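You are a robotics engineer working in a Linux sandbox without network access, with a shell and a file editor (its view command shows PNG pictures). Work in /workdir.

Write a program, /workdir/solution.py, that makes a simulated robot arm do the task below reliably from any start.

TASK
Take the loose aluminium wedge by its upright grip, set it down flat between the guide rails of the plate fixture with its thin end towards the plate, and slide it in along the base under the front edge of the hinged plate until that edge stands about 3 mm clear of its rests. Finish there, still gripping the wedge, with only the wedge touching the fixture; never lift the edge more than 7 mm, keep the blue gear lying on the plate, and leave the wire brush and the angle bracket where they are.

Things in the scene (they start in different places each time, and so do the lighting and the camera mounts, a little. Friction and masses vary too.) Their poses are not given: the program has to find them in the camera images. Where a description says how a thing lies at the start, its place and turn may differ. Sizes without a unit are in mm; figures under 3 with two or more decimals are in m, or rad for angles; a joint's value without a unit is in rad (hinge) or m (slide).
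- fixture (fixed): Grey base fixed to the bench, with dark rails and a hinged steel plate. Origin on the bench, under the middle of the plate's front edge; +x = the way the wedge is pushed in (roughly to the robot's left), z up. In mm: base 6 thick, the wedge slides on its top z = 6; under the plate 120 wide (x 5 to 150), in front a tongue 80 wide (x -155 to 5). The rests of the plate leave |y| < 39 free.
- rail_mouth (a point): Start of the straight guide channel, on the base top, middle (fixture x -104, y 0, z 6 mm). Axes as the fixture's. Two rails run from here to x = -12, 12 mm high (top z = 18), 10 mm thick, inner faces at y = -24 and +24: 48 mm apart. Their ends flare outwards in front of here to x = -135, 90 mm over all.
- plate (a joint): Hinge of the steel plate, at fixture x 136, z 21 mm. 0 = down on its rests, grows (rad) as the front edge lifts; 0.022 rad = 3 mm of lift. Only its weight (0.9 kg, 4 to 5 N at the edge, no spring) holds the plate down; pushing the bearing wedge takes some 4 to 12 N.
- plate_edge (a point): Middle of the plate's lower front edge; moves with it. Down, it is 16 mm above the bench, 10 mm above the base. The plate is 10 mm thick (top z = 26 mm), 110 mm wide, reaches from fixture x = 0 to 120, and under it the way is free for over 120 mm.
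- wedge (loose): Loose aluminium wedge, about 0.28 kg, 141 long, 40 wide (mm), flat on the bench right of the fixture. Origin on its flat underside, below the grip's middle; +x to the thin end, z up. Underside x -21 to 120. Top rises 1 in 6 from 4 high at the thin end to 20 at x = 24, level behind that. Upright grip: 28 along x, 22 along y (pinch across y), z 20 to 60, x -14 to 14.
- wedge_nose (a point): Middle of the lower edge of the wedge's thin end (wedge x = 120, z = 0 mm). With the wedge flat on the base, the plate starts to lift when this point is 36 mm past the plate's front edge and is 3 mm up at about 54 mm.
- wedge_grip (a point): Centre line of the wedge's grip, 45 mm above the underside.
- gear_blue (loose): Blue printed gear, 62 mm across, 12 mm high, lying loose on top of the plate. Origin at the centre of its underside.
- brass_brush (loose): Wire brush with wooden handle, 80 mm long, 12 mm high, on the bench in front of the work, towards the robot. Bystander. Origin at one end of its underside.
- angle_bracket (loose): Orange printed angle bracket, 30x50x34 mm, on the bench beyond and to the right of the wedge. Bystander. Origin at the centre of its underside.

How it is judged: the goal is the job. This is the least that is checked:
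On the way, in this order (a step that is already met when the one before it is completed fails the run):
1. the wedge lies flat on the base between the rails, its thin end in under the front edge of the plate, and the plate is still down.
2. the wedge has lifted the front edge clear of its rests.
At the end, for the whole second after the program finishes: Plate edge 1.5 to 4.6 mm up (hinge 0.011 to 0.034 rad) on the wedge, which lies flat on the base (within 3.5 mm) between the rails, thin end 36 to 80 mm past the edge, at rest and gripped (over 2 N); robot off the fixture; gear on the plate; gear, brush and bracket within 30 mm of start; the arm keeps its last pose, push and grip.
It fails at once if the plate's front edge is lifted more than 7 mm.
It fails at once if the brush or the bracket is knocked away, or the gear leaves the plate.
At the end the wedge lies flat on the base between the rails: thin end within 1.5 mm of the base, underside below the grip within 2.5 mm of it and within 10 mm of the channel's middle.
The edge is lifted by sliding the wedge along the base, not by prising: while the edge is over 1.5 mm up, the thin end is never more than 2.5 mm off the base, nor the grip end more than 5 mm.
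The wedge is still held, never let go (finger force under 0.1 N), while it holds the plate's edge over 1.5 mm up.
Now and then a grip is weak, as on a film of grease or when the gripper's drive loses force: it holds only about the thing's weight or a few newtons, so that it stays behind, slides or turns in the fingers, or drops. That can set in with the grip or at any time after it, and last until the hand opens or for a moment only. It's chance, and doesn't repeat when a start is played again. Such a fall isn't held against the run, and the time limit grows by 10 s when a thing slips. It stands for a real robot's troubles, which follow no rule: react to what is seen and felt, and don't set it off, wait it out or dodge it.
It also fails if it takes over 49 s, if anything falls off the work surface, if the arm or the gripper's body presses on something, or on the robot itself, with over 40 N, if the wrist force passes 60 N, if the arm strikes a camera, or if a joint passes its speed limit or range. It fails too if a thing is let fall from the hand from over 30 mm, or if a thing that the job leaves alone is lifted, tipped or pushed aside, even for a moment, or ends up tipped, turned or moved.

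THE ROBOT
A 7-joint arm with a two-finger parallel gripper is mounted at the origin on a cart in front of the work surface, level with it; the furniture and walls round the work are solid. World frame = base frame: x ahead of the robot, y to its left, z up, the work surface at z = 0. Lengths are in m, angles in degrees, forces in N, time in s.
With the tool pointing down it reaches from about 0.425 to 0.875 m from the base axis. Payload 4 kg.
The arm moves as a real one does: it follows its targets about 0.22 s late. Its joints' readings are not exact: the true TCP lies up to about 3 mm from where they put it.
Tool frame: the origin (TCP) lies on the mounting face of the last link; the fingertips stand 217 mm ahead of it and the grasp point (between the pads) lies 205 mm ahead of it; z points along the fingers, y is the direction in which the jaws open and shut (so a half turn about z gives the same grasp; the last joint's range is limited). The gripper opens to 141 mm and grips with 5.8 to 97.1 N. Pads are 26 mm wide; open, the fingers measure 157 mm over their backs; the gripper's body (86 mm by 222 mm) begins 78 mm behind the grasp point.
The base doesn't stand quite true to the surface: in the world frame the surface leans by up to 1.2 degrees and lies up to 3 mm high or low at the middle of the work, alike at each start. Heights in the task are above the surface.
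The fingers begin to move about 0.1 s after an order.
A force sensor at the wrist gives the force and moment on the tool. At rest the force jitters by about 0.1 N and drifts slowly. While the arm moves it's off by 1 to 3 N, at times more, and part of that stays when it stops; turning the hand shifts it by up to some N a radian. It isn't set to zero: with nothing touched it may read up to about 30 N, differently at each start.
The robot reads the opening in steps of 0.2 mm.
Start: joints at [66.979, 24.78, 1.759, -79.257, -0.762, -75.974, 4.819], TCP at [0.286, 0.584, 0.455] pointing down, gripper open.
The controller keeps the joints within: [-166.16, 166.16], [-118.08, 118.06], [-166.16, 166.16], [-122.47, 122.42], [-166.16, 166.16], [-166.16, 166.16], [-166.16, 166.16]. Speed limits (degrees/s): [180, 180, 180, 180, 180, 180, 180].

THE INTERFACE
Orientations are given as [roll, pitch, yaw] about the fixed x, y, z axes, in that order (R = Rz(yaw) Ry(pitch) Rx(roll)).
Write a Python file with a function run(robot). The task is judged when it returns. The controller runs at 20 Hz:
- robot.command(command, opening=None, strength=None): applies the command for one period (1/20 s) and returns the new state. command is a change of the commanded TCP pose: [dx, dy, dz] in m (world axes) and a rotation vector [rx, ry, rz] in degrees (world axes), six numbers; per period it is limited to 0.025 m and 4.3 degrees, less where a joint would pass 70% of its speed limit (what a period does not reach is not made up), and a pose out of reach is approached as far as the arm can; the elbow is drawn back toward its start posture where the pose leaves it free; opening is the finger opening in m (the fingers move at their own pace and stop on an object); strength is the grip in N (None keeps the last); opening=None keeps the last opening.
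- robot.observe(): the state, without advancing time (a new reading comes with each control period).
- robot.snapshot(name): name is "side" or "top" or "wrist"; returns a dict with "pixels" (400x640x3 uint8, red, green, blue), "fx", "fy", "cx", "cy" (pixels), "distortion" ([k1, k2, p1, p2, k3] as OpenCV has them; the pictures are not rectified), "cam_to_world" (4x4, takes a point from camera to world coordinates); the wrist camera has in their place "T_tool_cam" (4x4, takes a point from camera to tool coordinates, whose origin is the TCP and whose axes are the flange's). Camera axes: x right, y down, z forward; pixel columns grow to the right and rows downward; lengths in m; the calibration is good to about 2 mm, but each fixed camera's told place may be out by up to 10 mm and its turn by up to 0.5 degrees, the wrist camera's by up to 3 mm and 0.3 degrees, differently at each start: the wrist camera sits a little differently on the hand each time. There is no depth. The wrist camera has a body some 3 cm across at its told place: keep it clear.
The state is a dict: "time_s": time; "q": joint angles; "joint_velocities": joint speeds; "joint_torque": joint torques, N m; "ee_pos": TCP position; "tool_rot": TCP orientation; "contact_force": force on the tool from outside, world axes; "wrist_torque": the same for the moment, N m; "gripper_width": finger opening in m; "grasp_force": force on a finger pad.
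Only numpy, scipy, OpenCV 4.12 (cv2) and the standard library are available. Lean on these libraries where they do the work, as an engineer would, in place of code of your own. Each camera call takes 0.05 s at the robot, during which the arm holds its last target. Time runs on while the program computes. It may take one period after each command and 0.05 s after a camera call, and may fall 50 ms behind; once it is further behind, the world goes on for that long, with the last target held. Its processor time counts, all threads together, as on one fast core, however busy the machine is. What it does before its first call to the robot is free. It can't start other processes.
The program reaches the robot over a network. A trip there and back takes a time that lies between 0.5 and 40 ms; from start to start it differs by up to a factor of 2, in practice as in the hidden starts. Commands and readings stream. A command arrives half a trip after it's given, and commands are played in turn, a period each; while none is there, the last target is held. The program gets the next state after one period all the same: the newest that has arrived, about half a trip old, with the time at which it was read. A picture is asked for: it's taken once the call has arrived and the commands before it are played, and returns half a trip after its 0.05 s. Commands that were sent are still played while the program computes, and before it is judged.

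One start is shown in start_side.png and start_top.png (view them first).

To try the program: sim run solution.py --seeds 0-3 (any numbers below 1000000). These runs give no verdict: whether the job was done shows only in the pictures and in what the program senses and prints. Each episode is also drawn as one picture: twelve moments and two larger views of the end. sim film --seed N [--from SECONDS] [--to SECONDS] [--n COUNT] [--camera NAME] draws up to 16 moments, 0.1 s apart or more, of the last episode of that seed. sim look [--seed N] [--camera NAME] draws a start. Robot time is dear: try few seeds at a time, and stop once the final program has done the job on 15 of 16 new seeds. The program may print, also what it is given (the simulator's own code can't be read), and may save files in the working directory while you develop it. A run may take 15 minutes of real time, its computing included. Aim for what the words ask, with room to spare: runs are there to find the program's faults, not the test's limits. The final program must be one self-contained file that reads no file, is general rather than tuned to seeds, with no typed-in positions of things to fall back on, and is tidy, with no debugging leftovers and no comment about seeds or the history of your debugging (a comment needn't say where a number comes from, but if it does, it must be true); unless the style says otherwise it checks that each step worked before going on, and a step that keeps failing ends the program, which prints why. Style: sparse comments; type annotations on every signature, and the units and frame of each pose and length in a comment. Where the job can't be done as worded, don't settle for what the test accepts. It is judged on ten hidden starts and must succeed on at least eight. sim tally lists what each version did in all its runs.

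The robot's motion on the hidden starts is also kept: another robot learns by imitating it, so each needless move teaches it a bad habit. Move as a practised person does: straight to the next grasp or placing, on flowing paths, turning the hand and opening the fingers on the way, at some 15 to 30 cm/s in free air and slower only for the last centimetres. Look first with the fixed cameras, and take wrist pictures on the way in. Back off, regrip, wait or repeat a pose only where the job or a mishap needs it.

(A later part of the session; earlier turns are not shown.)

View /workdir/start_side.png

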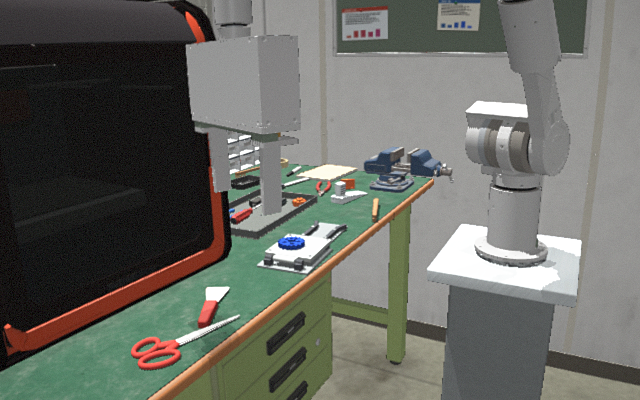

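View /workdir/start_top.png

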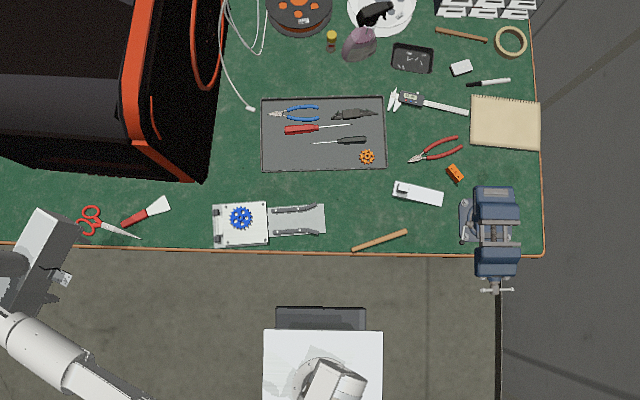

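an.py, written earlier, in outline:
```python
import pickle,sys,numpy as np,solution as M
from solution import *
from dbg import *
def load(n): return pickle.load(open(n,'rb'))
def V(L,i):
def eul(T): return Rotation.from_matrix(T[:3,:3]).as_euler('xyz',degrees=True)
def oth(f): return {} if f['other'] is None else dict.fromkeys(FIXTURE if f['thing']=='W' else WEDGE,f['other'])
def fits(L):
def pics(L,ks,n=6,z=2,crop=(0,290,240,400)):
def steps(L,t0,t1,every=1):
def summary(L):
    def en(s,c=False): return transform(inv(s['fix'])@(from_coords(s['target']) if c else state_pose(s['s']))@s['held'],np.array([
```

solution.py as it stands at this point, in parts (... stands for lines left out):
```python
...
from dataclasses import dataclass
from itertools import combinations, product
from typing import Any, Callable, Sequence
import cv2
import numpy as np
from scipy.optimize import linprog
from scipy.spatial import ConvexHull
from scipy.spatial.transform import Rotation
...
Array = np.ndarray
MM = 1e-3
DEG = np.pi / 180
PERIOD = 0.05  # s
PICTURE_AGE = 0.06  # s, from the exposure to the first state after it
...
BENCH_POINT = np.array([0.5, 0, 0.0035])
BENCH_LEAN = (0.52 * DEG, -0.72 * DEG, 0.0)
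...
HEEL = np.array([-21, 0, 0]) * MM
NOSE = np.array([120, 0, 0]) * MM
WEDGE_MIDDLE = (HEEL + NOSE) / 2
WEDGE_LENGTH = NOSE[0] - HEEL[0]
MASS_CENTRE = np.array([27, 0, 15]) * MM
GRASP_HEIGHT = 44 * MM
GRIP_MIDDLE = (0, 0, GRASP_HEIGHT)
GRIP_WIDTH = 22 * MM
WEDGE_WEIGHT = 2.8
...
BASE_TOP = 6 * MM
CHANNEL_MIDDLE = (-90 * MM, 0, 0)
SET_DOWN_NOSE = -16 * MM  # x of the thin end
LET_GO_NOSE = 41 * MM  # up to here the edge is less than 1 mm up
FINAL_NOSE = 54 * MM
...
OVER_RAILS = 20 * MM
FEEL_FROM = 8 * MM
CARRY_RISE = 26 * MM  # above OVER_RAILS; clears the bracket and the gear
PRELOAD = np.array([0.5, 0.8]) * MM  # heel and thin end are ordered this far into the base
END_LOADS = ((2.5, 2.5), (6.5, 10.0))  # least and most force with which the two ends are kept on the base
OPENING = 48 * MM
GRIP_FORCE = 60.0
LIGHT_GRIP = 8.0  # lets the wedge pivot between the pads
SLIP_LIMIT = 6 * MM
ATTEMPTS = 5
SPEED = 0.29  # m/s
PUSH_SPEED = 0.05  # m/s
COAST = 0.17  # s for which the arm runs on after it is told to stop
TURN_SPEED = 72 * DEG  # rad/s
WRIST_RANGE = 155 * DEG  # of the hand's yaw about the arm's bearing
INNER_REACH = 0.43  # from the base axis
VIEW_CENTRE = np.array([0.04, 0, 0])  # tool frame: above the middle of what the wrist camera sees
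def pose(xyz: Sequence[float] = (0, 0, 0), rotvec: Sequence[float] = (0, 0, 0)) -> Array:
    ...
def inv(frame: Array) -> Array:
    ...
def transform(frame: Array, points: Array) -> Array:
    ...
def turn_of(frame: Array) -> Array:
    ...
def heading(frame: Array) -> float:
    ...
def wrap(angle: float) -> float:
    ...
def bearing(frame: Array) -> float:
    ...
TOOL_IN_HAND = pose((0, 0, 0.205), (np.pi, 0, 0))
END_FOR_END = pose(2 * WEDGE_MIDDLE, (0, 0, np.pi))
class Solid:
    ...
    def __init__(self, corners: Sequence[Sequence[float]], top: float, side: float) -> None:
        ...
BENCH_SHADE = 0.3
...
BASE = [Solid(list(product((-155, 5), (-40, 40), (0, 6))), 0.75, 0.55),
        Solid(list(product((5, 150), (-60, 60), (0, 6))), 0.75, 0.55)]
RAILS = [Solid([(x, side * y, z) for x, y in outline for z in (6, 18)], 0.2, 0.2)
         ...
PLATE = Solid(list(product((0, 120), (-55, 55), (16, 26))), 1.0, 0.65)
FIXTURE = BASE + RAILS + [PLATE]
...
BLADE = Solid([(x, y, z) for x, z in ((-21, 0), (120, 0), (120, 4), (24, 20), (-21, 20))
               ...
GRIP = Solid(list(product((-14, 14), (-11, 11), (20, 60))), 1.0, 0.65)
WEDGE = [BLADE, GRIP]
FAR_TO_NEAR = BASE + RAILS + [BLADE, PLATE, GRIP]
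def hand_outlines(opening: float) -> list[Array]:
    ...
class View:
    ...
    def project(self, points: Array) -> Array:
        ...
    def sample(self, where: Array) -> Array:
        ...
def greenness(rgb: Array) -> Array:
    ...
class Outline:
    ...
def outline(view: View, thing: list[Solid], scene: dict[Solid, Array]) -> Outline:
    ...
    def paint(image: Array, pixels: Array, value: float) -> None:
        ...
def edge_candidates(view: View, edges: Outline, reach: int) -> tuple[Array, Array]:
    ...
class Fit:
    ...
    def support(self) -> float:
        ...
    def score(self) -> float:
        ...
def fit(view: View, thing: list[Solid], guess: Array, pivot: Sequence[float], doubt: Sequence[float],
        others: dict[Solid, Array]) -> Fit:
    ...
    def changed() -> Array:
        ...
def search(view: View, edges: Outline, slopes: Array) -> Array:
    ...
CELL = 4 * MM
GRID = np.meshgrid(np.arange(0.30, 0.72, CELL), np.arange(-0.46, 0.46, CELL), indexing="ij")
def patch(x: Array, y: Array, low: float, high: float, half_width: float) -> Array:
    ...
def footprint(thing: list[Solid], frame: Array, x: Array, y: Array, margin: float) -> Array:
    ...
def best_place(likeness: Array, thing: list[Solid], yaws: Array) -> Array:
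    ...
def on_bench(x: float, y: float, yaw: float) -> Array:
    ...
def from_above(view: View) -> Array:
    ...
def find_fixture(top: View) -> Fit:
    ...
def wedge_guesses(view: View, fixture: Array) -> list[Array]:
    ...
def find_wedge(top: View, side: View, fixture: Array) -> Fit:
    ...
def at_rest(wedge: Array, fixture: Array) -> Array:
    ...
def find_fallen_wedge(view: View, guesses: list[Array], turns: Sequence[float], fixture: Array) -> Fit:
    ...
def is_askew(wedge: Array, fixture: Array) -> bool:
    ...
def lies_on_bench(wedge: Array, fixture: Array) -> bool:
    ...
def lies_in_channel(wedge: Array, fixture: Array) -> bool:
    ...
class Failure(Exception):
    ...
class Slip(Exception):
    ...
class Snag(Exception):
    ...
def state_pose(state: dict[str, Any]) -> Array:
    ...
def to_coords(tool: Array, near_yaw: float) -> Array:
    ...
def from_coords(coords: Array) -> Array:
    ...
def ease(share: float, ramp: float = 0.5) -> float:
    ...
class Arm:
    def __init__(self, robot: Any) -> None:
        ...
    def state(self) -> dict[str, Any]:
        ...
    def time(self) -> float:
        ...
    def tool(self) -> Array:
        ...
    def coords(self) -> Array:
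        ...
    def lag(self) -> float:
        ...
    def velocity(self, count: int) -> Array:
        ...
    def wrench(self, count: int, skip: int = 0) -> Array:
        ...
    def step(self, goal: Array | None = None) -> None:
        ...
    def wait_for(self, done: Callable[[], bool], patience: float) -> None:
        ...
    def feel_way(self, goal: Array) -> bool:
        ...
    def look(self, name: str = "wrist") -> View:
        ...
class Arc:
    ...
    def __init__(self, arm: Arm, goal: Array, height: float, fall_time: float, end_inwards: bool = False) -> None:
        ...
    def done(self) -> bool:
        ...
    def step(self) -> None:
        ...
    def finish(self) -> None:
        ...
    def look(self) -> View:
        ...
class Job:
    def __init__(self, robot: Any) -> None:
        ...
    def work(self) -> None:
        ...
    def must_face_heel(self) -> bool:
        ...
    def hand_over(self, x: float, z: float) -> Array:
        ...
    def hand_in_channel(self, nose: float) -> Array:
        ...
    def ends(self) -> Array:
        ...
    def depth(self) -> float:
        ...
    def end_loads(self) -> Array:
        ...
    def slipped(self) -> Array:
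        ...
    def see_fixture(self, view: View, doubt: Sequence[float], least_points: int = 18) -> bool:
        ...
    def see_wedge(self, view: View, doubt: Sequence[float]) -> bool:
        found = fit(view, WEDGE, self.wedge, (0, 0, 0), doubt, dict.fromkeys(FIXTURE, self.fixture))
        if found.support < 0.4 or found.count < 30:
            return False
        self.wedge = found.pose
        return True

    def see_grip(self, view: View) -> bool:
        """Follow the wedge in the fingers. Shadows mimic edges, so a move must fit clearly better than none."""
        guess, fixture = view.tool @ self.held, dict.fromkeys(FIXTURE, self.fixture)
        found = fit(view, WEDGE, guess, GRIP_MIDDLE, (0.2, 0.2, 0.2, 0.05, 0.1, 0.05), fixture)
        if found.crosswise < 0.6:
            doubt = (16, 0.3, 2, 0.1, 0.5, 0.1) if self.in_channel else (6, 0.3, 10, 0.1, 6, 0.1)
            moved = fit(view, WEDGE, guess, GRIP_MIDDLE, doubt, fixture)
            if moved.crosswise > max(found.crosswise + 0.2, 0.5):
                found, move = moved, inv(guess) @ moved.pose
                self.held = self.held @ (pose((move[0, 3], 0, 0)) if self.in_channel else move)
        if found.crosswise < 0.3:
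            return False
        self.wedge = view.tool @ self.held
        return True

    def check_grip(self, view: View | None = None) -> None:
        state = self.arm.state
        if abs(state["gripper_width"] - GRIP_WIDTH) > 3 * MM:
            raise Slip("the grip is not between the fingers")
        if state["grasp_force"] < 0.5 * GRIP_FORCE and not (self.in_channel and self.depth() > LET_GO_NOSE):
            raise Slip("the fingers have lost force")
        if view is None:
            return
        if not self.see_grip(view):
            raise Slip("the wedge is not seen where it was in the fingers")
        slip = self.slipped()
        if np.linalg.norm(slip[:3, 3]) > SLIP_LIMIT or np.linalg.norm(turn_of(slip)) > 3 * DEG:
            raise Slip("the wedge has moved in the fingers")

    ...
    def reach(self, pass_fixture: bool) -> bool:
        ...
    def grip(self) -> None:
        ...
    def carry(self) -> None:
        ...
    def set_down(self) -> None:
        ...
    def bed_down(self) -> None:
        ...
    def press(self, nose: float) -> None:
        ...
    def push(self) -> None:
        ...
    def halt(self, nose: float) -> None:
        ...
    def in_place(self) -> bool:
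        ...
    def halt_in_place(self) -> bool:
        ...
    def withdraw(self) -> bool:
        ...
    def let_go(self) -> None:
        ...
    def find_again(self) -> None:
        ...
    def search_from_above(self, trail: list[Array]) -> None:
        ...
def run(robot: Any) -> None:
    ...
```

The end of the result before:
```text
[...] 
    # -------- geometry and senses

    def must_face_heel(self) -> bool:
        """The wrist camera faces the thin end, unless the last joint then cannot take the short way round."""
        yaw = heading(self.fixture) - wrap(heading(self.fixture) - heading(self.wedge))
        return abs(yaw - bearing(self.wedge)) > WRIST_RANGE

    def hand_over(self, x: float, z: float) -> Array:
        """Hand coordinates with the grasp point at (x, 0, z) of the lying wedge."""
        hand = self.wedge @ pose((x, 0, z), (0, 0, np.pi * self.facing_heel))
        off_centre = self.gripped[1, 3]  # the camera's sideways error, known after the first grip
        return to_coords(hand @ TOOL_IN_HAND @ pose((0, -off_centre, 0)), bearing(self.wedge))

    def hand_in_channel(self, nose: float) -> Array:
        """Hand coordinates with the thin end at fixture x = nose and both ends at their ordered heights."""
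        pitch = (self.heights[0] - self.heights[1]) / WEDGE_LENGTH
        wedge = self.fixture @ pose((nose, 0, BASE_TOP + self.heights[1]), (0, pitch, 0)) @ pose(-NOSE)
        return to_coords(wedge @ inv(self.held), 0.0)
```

```bash
cd /workdir && python3 -c "
from an import *
L=load('d/r_492_-200_36.pkl');pics(L,[9,19,22,23],4,3,(0,330,240,400))"; ls d | wc -l; ls d
```

View /workdir/v.png

```text
37
looks.pkl
p0.pkl
probe1.pkl
r_384_-204_6.pkl
r_389_-206_35.pkl
r_393_-249_34.pkl
r_399_-159_20.pkl
r_406_-212_14.pkl
r_408_-300_18.pkl
r_408_-300_19.pkl
r_418_-196_15.pkl
r_421_-97_5.pkl
r_431_-207_25.pkl
r_432_-180_17.pkl
r_433_-117_8.pkl
r_433_-228_28.pkl
r_442_-298_13.pkl
r_443_-286_3.pkl
r_445_-223_32.pkl
r_452_-285_4.pkl
r_457_-269_21.pkl
r_462_-224_30.pkl
r_471_448_12.pkl
r_472_-131_29.pkl
r_483_-282_24.pkl
r_483_-282_26.pkl
r_492_-200_31.pkl
r_492_-200_36.pkl
r_492_-297_9.pkl
r_500_-156_33.pkl
r_500_-309_22.pkl
r_506_-294_23.pkl
r_511_-115_16.pkl
r_516_-187_11.pkl
r_521_-283_7.pkl
r_534_-118_27.pkl
r_567_-347_10.pkl
```

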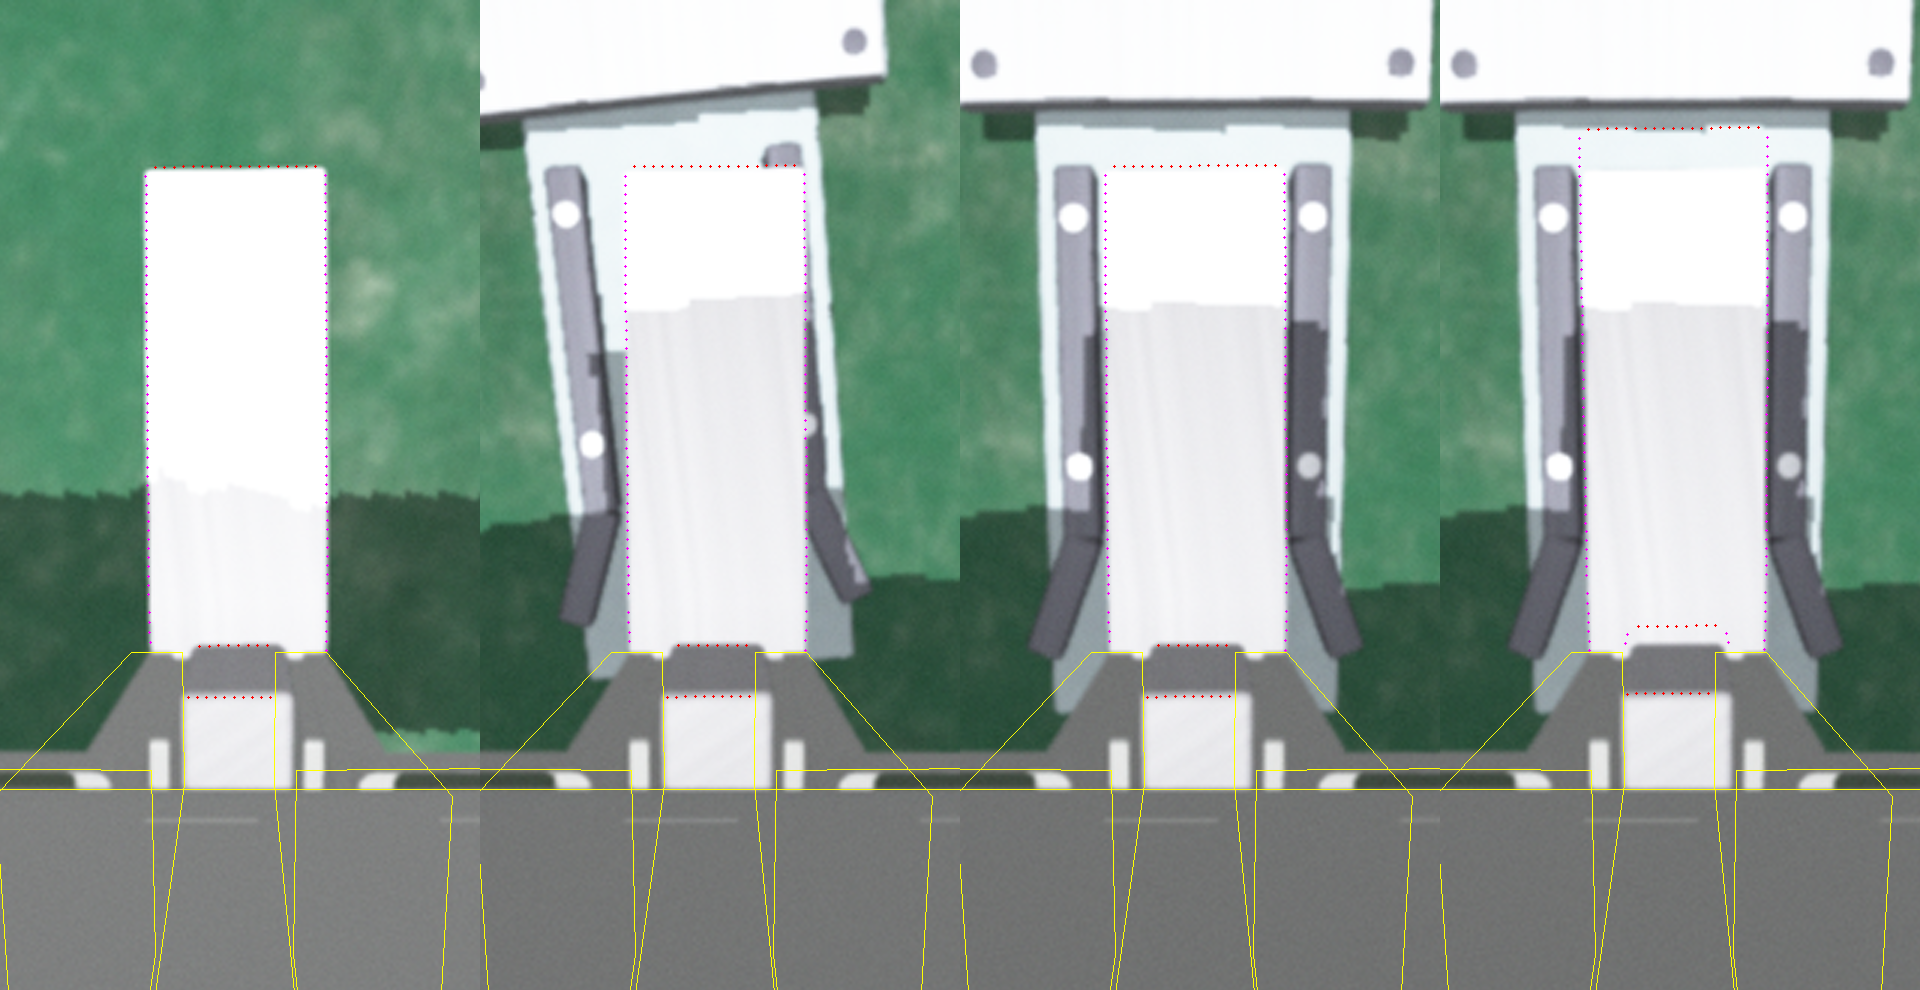

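```bash
cd /workdir && cat > t9.py <<'E'
from an import *
import glob
def gripshare(v,T,o):
    # share of the grip's own crosswise edges found within ~1.5 px
    r=fit(v,[GRIP],T,GRIP_MIDDLE,(0.2,0.2,0.2,.05,.1,.05),o|{BLADE:T});return r.crosswise,r.count
for n in sorted(glob.glob('d/r_*.pkl'),key=lambda s:int(s.split('_')[-1][:-4])):
    L=load(n);F=L['fits'];lo=[]
    for k,f in enumerate(F):
        if f['by']!='see_grip' or f['doubt'][0]>1: continue
        v=V(L,f['view']);o=oth(f);g=f['guess']
        t=L['views'][f['view']]['t'];ph=[m[0] for m in L['marks'] if m[1]<t][-1]
        s=fit(v,WEDGE,g,GRIP_MIDDLE,(0.2,0.2,0.2,.05,.1,.05),o)
        s2=fit(v,WEDGE,g,GRIP_MIDDLE,(0.7,0.2,1,.05,.4,.05),o)
        lo.append((s.crosswise,s2.crosswise))
        if s.crosswise>=.6: continue
        ch=ph not in('carry','set_down','grip')
        m=fit(v,WEDGE,g,GRIP_MIDDLE,(16,.3,2,.1,.5,.1) if ch else (6,.3,10,.1,6,.1),o)
        P=pose(GRIP_MIDDLE);d=inv(g@P)@m.pose@P
        print(n[2:-4].ljust(15),'%.2f'%t,ph[:6].ljust(6),'stay %.2f loose %.2f moved %.2f'%(s.crosswise,s2.crosswise,m.crosswise),'ACC' if m.crosswise>max(s.crosswise+.2,.5) else '   ',d[[0,2],3]*1e3,'%.1f'%eul(d)[1],'grip %.2f %d / %.2f %d'%(*gripshare(v,g,o),*gripshare(v,m.pose,o)))
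E
python3 t9.py
```

```text
r_516_-187_11   7.44 carry  stay 0.43 loose 0.46 moved 0.46     [0.68 1.26] 0.8 grip 0.55 18 / 0.60 18
r_516_-187_11   7.91 carry  stay 0.38 loose 0.34 moved 0.47     [ 2.57 -3.51] -8.6 grip 0.54 18 / 0.19 24
r_516_-187_11   7.97 set_do stay 0.40 loose 0.36 moved 0.47     [ 2.67 -2.91] -8.4 grip 0.57 18 / 0.21 24
r_516_-187_11   9.63 push   stay 0.40 loose 0.44 moved 0.44     [ 0.31 -0.08] 0.0 grip 0.53 18 / 0.62 18
r_516_-187_11   10.00 push   stay 0.36 loose 0.42 moved 0.43     [0.50 0.45] -0.0 grip 0.50 18 / 0.61 18
r_516_-187_11   10.37 push   stay 0.53 loose 0.57 moved 0.56     [0.48 1.03] 0.0 grip 0.50 18 / 0.56 17
r_516_-187_11   10.73 push   stay 0.49 loose 0.59 moved 0.63     [1.00 2.16] -0.2 grip 0.48 18 / 0.62 18
r_516_-187_11   11.09 push   stay 0.47 loose 0.56 moved 0.56     [0.96 1.95] -0.1 grip 0.49 18 / 0.56 17
r_516_-187_11   11.45 push   stay 0.46 loose 0.54 moved 0.57     [0.82 1.81] -0.2 grip 0.46 18 / 0.57 17
r_516_-187_11   11.81 push   stay 0.49 loose 0.56 moved 0.58     [0.73 1.53] -0.1 grip 0.48 18 / 0.58 17
r_516_-187_11   12.62 push   stay 0.52 loose 0.58 moved 0.59     [0.70 1.22] -0.0 grip 0.53 18 / 0.59 17
r_418_-196_15   5.39 carry  stay 0.49 loose 0.93 moved 0.96 ACC [ 0.08 -0.32] 1.0 grip 0.87 21 / 0.95 20
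r_418_-196_15   5.80 carry  stay 0.01 loose 0.01 moved 0.42     [-0.63 -5.42] 7.8 grip 0.00 20 / 0.00 19
r_418_-196_15   11.68 carry  stay 0.52 loose 0.88 moved 0.95 ACC [0.50 0.02] 1.0 grip 0.68 21 / 0.93 21
r_511_-115_16   6.13 let_go stay 0.03 loose 0.03 moved 0.30     [-11.85  -0.38] 0.0 grip 0.00 19 / 0.04 21
r_432_-180_17   8.93 carry  stay 0.08 loose 0.19 moved 0.80 ACC [ -7.95 -36.91] -4.7 grip 0.13 20 / 0.61 21
r_432_-180_17   16.52 push   stay 0.04 loose 0.90 moved 0.98 ACC [-1.61  0.86] -0.1 grip 0.04 20 / 0.98 18
r_408_-300_18   5.94 carry  stay 0.16 loose 0.57 moved 0.81 ACC [-0.57 -1.42] 2.5 grip 0.34 17 / 0.57 20
r_408_-300_19   12.03 halt_i stay 0.00 loose 0.00 moved 0.94 ACC [-8.14 -0.28] -0.2 grip 0.00 20 / 0.96 26
r_408_-300_19   13.04 withdr stay 0.01 loose 0.79 moved 0.87 ACC [-2.70 -0.19] -0.3 grip 0.01 27 / 0.95 27
r_399_-159_20   6.92 carry  stay 0.53 loose 0.73 moved 0.76 ACC [0.72 3.69] 2.0 grip 0.86 19 / 0.86 18
r_399_-159_20   8.70 push   stay 0.47 loose 0.61 moved 0.88 ACC [-0.68 -2.69] 0.6 grip 0.91 19 / 0.98 18
r_399_-159_20   9.07 push   stay 0.28 loose 0.76 moved 0.89 ACC [ 0.45 -2.28] 0.4 grip 0.32 18 / 0.98 18
r_399_-159_20   9.43 push   stay 0.39 loose 0.91 moved 0.91 ACC [1.73 2.67] -0.0 grip 0.39 18 / 0.92 19
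r_399_-159_20   12.18 push   stay 0.56 loose 0.97 moved 0.99 ACC [-0.75  0.52] 0.1 grip 0.56 20 / 0.99 18
r_457_-269_21   8.41 carry  stay 0.01 loose 0.01 moved 0.11     [-5.42 10.78] 2.6 grip 0.00 21 / 0.03 25
r_500_-309_22   12.42 push   stay 0.00 loose 0.00 moved 0.89 ACC [-5.06  1.29] -0.1 grip 0.00 20 / 0.89 20
r_500_-309_22   12.72 halt_i stay 0.01 loose 0.01 moved 0.88 ACC [-6.68  0.74] -0.1 grip 0.01 17 / 0.88 18
r_506_-294_23   7.11 carry  stay 0.57 loose 0.63 moved 0.69     [0.85 2.39] 1.4 grip 0.83 18 / 0.98 18
r_506_-294_23   7.58 carry  stay 0.59 loose 0.64 moved 0.68     [0.67 1.90] 1.1 grip 0.87 18 / 0.96 18
r_431_-207_25   6.54 let_go stay 0.05 loose 0.16 moved 0.51 ACC [-7.58 -1.23] 0.0 grip 0.13 21 / 0.50 25
r_483_-282_26   13.90 carry  stay 0.43 loose 0.46 moved 0.47     [-0.05  0.19] 0.3 grip 0.50 18 / 0.49 18
r_483_-282_26   14.31 carry  stay 0.46 loose 0.48 moved 0.49     [-0.02 -0.17] 0.2 grip 0.52 18 / 0.53 18
r_483_-282_26   14.72 carry  stay 0.54 loose 0.56 moved 0.57     [-0.09 -0.57] 0.0 grip 0.70 18 / 0.71 18
r_534_-118_27   6.13 carry  stay 0.50 loose 0.62 moved 0.65     [0.61 0.58] 0.8 grip 0.75 19 / 0.94 19
r_534_-118_27   6.55 carry  stay 0.43 loose 0.62 moved 0.69 ACC [ 0.35 -0.51] 0.7 grip 0.74 19 / 0.96 19
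r_534_-118_27   10.94 push   stay 0.41 loose 0.45 moved 0.43     [0.63 0.61] -0.1 grip 0.41 19 / 0.42 20
r_534_-118_27   11.31 push   stay 0.39 loose 0.44 moved 0.47     [0.53 0.54] -0.1 grip 0.39 19 / 0.47 20
r_534_-118_27   11.67 push   stay 0.47 loose 0.56 moved 0.36     [3.56 0.68] -0.0 grip 0.47 19 / 0.36 23
r_534_-118_27   12.03 push   stay 0.48 loose 0.49 moved 0.37     [3.58 0.50] -0.0 grip 0.50 19 / 0.37 23
r_534_-118_27   12.73 push   stay 0.47 loose 0.49 moved 0.49     [0.42 0.77] -0.1 grip 0.44 19 / 0.52 20
r_445_-223_32   6.81 carry  stay 0.56 loose 0.63 moved 0.69     [0.67 2.42] 1.4 grip 0.88 17 / 0.97 17
r_445_-223_32   7.28 carry  stay 0.57 loose 0.64 moved 0.70     [0.55 1.81] 1.2 grip 0.89 17 / 0.98 17
r_492_-200_36   6.80 carry  stay 0.57 loose 0.69 moved 0.73     [0.57 1.18] 1.1 grip 0.86 18 / 0.94 18
r_492_-200_36   7.26 carry  stay 0.53 loose 0.63 moved 0.67     [0.52 0.87] 0.9 grip 0.85 18 / 0.95 18
r_492_-200_36   8.18 carry  stay 0.52 loose 0.65 moved 0.67     [0.62 0.68] 0.9 grip 0.78 18 / 0.98 18
r_492_-200_36   8.63 let_go stay 0.42 loose 0.48 moved 0.45     [1.14 1.94] -0.0 grip 0.76 18 / 0.91 20
r_492_-200_36   15.11 push   stay 0.53 loose 0.51 moved 0.49     [0.48 1.65] -0.1 grip 0.99 20 / 0.98 21
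r_492_-200_36   15.47 push   stay 0.55 loose 0.59 moved 0.62     [-0.28 -0.86] 0.1 grip 1.00 20 / 0.99 20
```

```bash
cd /workdir && python3 - <<'E'
s=open('solution.py').read()
old=s[s.index('    def see_grip('):s.index('    def check_grip(')]
new='''    def see_grip(self, view: View) -> bool:
        """Follow the wedge in the fingers.

        Shadows mimic its ends, so a move must fit clearly better than none, and no worse at the grip itself.
        """
        guess, fixture = view.tool @ self.held, dict.fromkeys(FIXTURE, self.fixture)
        tight = (0.2, 0.2, 0.2, 0.05, 0.1, 0.05)

        def grip_share(wedge: Array) -> float:
            return fit(view, [GRIP], wedge, GRIP_MIDDLE, tight, fixture | {BLADE: wedge}).crosswise

        found = fit(view, WEDGE, guess, GRIP_MIDDLE, tight, fixture)
        if found.crosswise < 0.6:
            doubt = (16, 0.3, 2, 0.1, 0.5, 0.1) if self.in_channel else (6, 0.3, 10, 0.1, 6, 0.1)
            moved = fit(view, WEDGE, guess, GRIP_MIDDLE, doubt, fixture)
            if moved.crosswise > max(found.crosswise + 0.2, 0.5) and grip_share(moved.pose) > grip_share(guess) - 0.1:
                found, move = moved, inv(guess) @ moved.pose
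                self.held = self.held @ (pose((move[0, 3], 0, 0)) if self.in_channel else move)
        if found.crosswise < 0.3 and grip_share(guess) < 0.45:
            return False
        self.wedge = view.tool @ self.held
        return True

'''
open('solution.py','w').write(s.replace(old,new))
E
awk 'length>120' solution.py
cat > t10.py <<'E'
from an import *
import glob,types
for n in sorted(glob.glob('d/r_*.pkl'),key=lambda s:int(s.split('_')[-1][:-4])):
    L=load(n);F=L['fits']
    for k,f in enumerate(F):
        if f['by']!='see_grip' or f['doubt'][0]>1 or f['c']>=.6: continue
        v=V(L,f['view']);g=f['guess']
        ch=k+1<len(F) and F[k+1]['doubt'][0]==16
        j=types.SimpleNamespace(held=inv(v.tool)@g,fixture=f['other'],in_channel=ch);h=j.held
        ok=Job.see_grip(j,v);P=pose(GRIP_MIDDLE);d=inv(h@P)@j.held@P
        if not ok or abs(d-np.eye(4)).max()>1e-6 or '_36' in n: print(n[2:-4].ljust(15),'%.2f'%L['views'][f['view']]['t'],ch,'seen',ok,d[[0,2],3]*1e3,'%.1f'%eul(d)[1])
L=load('d/r_492_-200_36.pkl')
for T in (L['fits'][22]['guess'],L['fits'][23]['pose']): print(fit(V(L,15),[GRIP],T,GRIP_MIDDLE,(0.2,0.2,0.2,.05,.1,.05),oth(L['fits'][22])|{BLADE:T}).crosswise)
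E
python3 t10.py
```

```text
r_418_-196_15   5.39 False seen True [ 0.08 -0.32] 1.0
r_418_-196_15   5.80 False seen False [-0.00 -0.00] 0.0
r_418_-196_15   11.68 False seen True [0.50 0.02] 1.0
r_511_-115_16   6.13 False seen False [ 0.00 -0.00] 0.0
r_432_-180_17   8.93 False seen True [ -7.95 -36.91] -4.7
r_432_-180_17   16.52 True seen True [-1.51  0.00] 0.0
r_408_-300_18   5.94 False seen True [-0.57 -1.42] 2.5
r_408_-300_19   12.03 True seen True [-7.97 -0.00] 0.0
r_408_-300_19   13.04 True seen True [-2.47  0.00] 0.0
r_399_-159_20   6.92 False seen True [0.72 3.69] 2.0
r_399_-159_20   8.70 True seen True [-1.11  0.00] 0.0
r_399_-159_20   9.07 True seen True [0.12 0.00] 0.0
r_399_-159_20   9.43 True seen True [1.75 0.00] 0.0
r_399_-159_20   12.18 True seen True [-0.80  0.00] 0.0
r_457_-269_21   8.41 False seen False [0.00 0.00] 0.0
r_500_-309_22   12.42 True seen True [-4.95  0.00] 0.0
r_500_-309_22   12.72 True seen True [-6.60  0.00] 0.0
r_431_-207_25   6.54 False seen True [-2.63 -8.64] 11.0
r_534_-118_27   6.55 False seen True [ 0.35 -0.51] 0.7
r_492_-200_36   6.80 False seen True [0.00 0.00] 0.0
r_492_-200_36   7.26 False seen True [-0.00  0.00] 0.0
r_492_-200_36   8.18 False seen True [0.00 0.00] 0.0
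r_492_-200_36   8.63 False seen True [-0.00  0.00] 0.0
r_492_-200_36   15.11 True seen True [0.00 0.00] 0.0
r_492_-200_36   15.47 True seen True [0.00 0.00] 0.0
0.7615349004988029
0.5211903439122806
```

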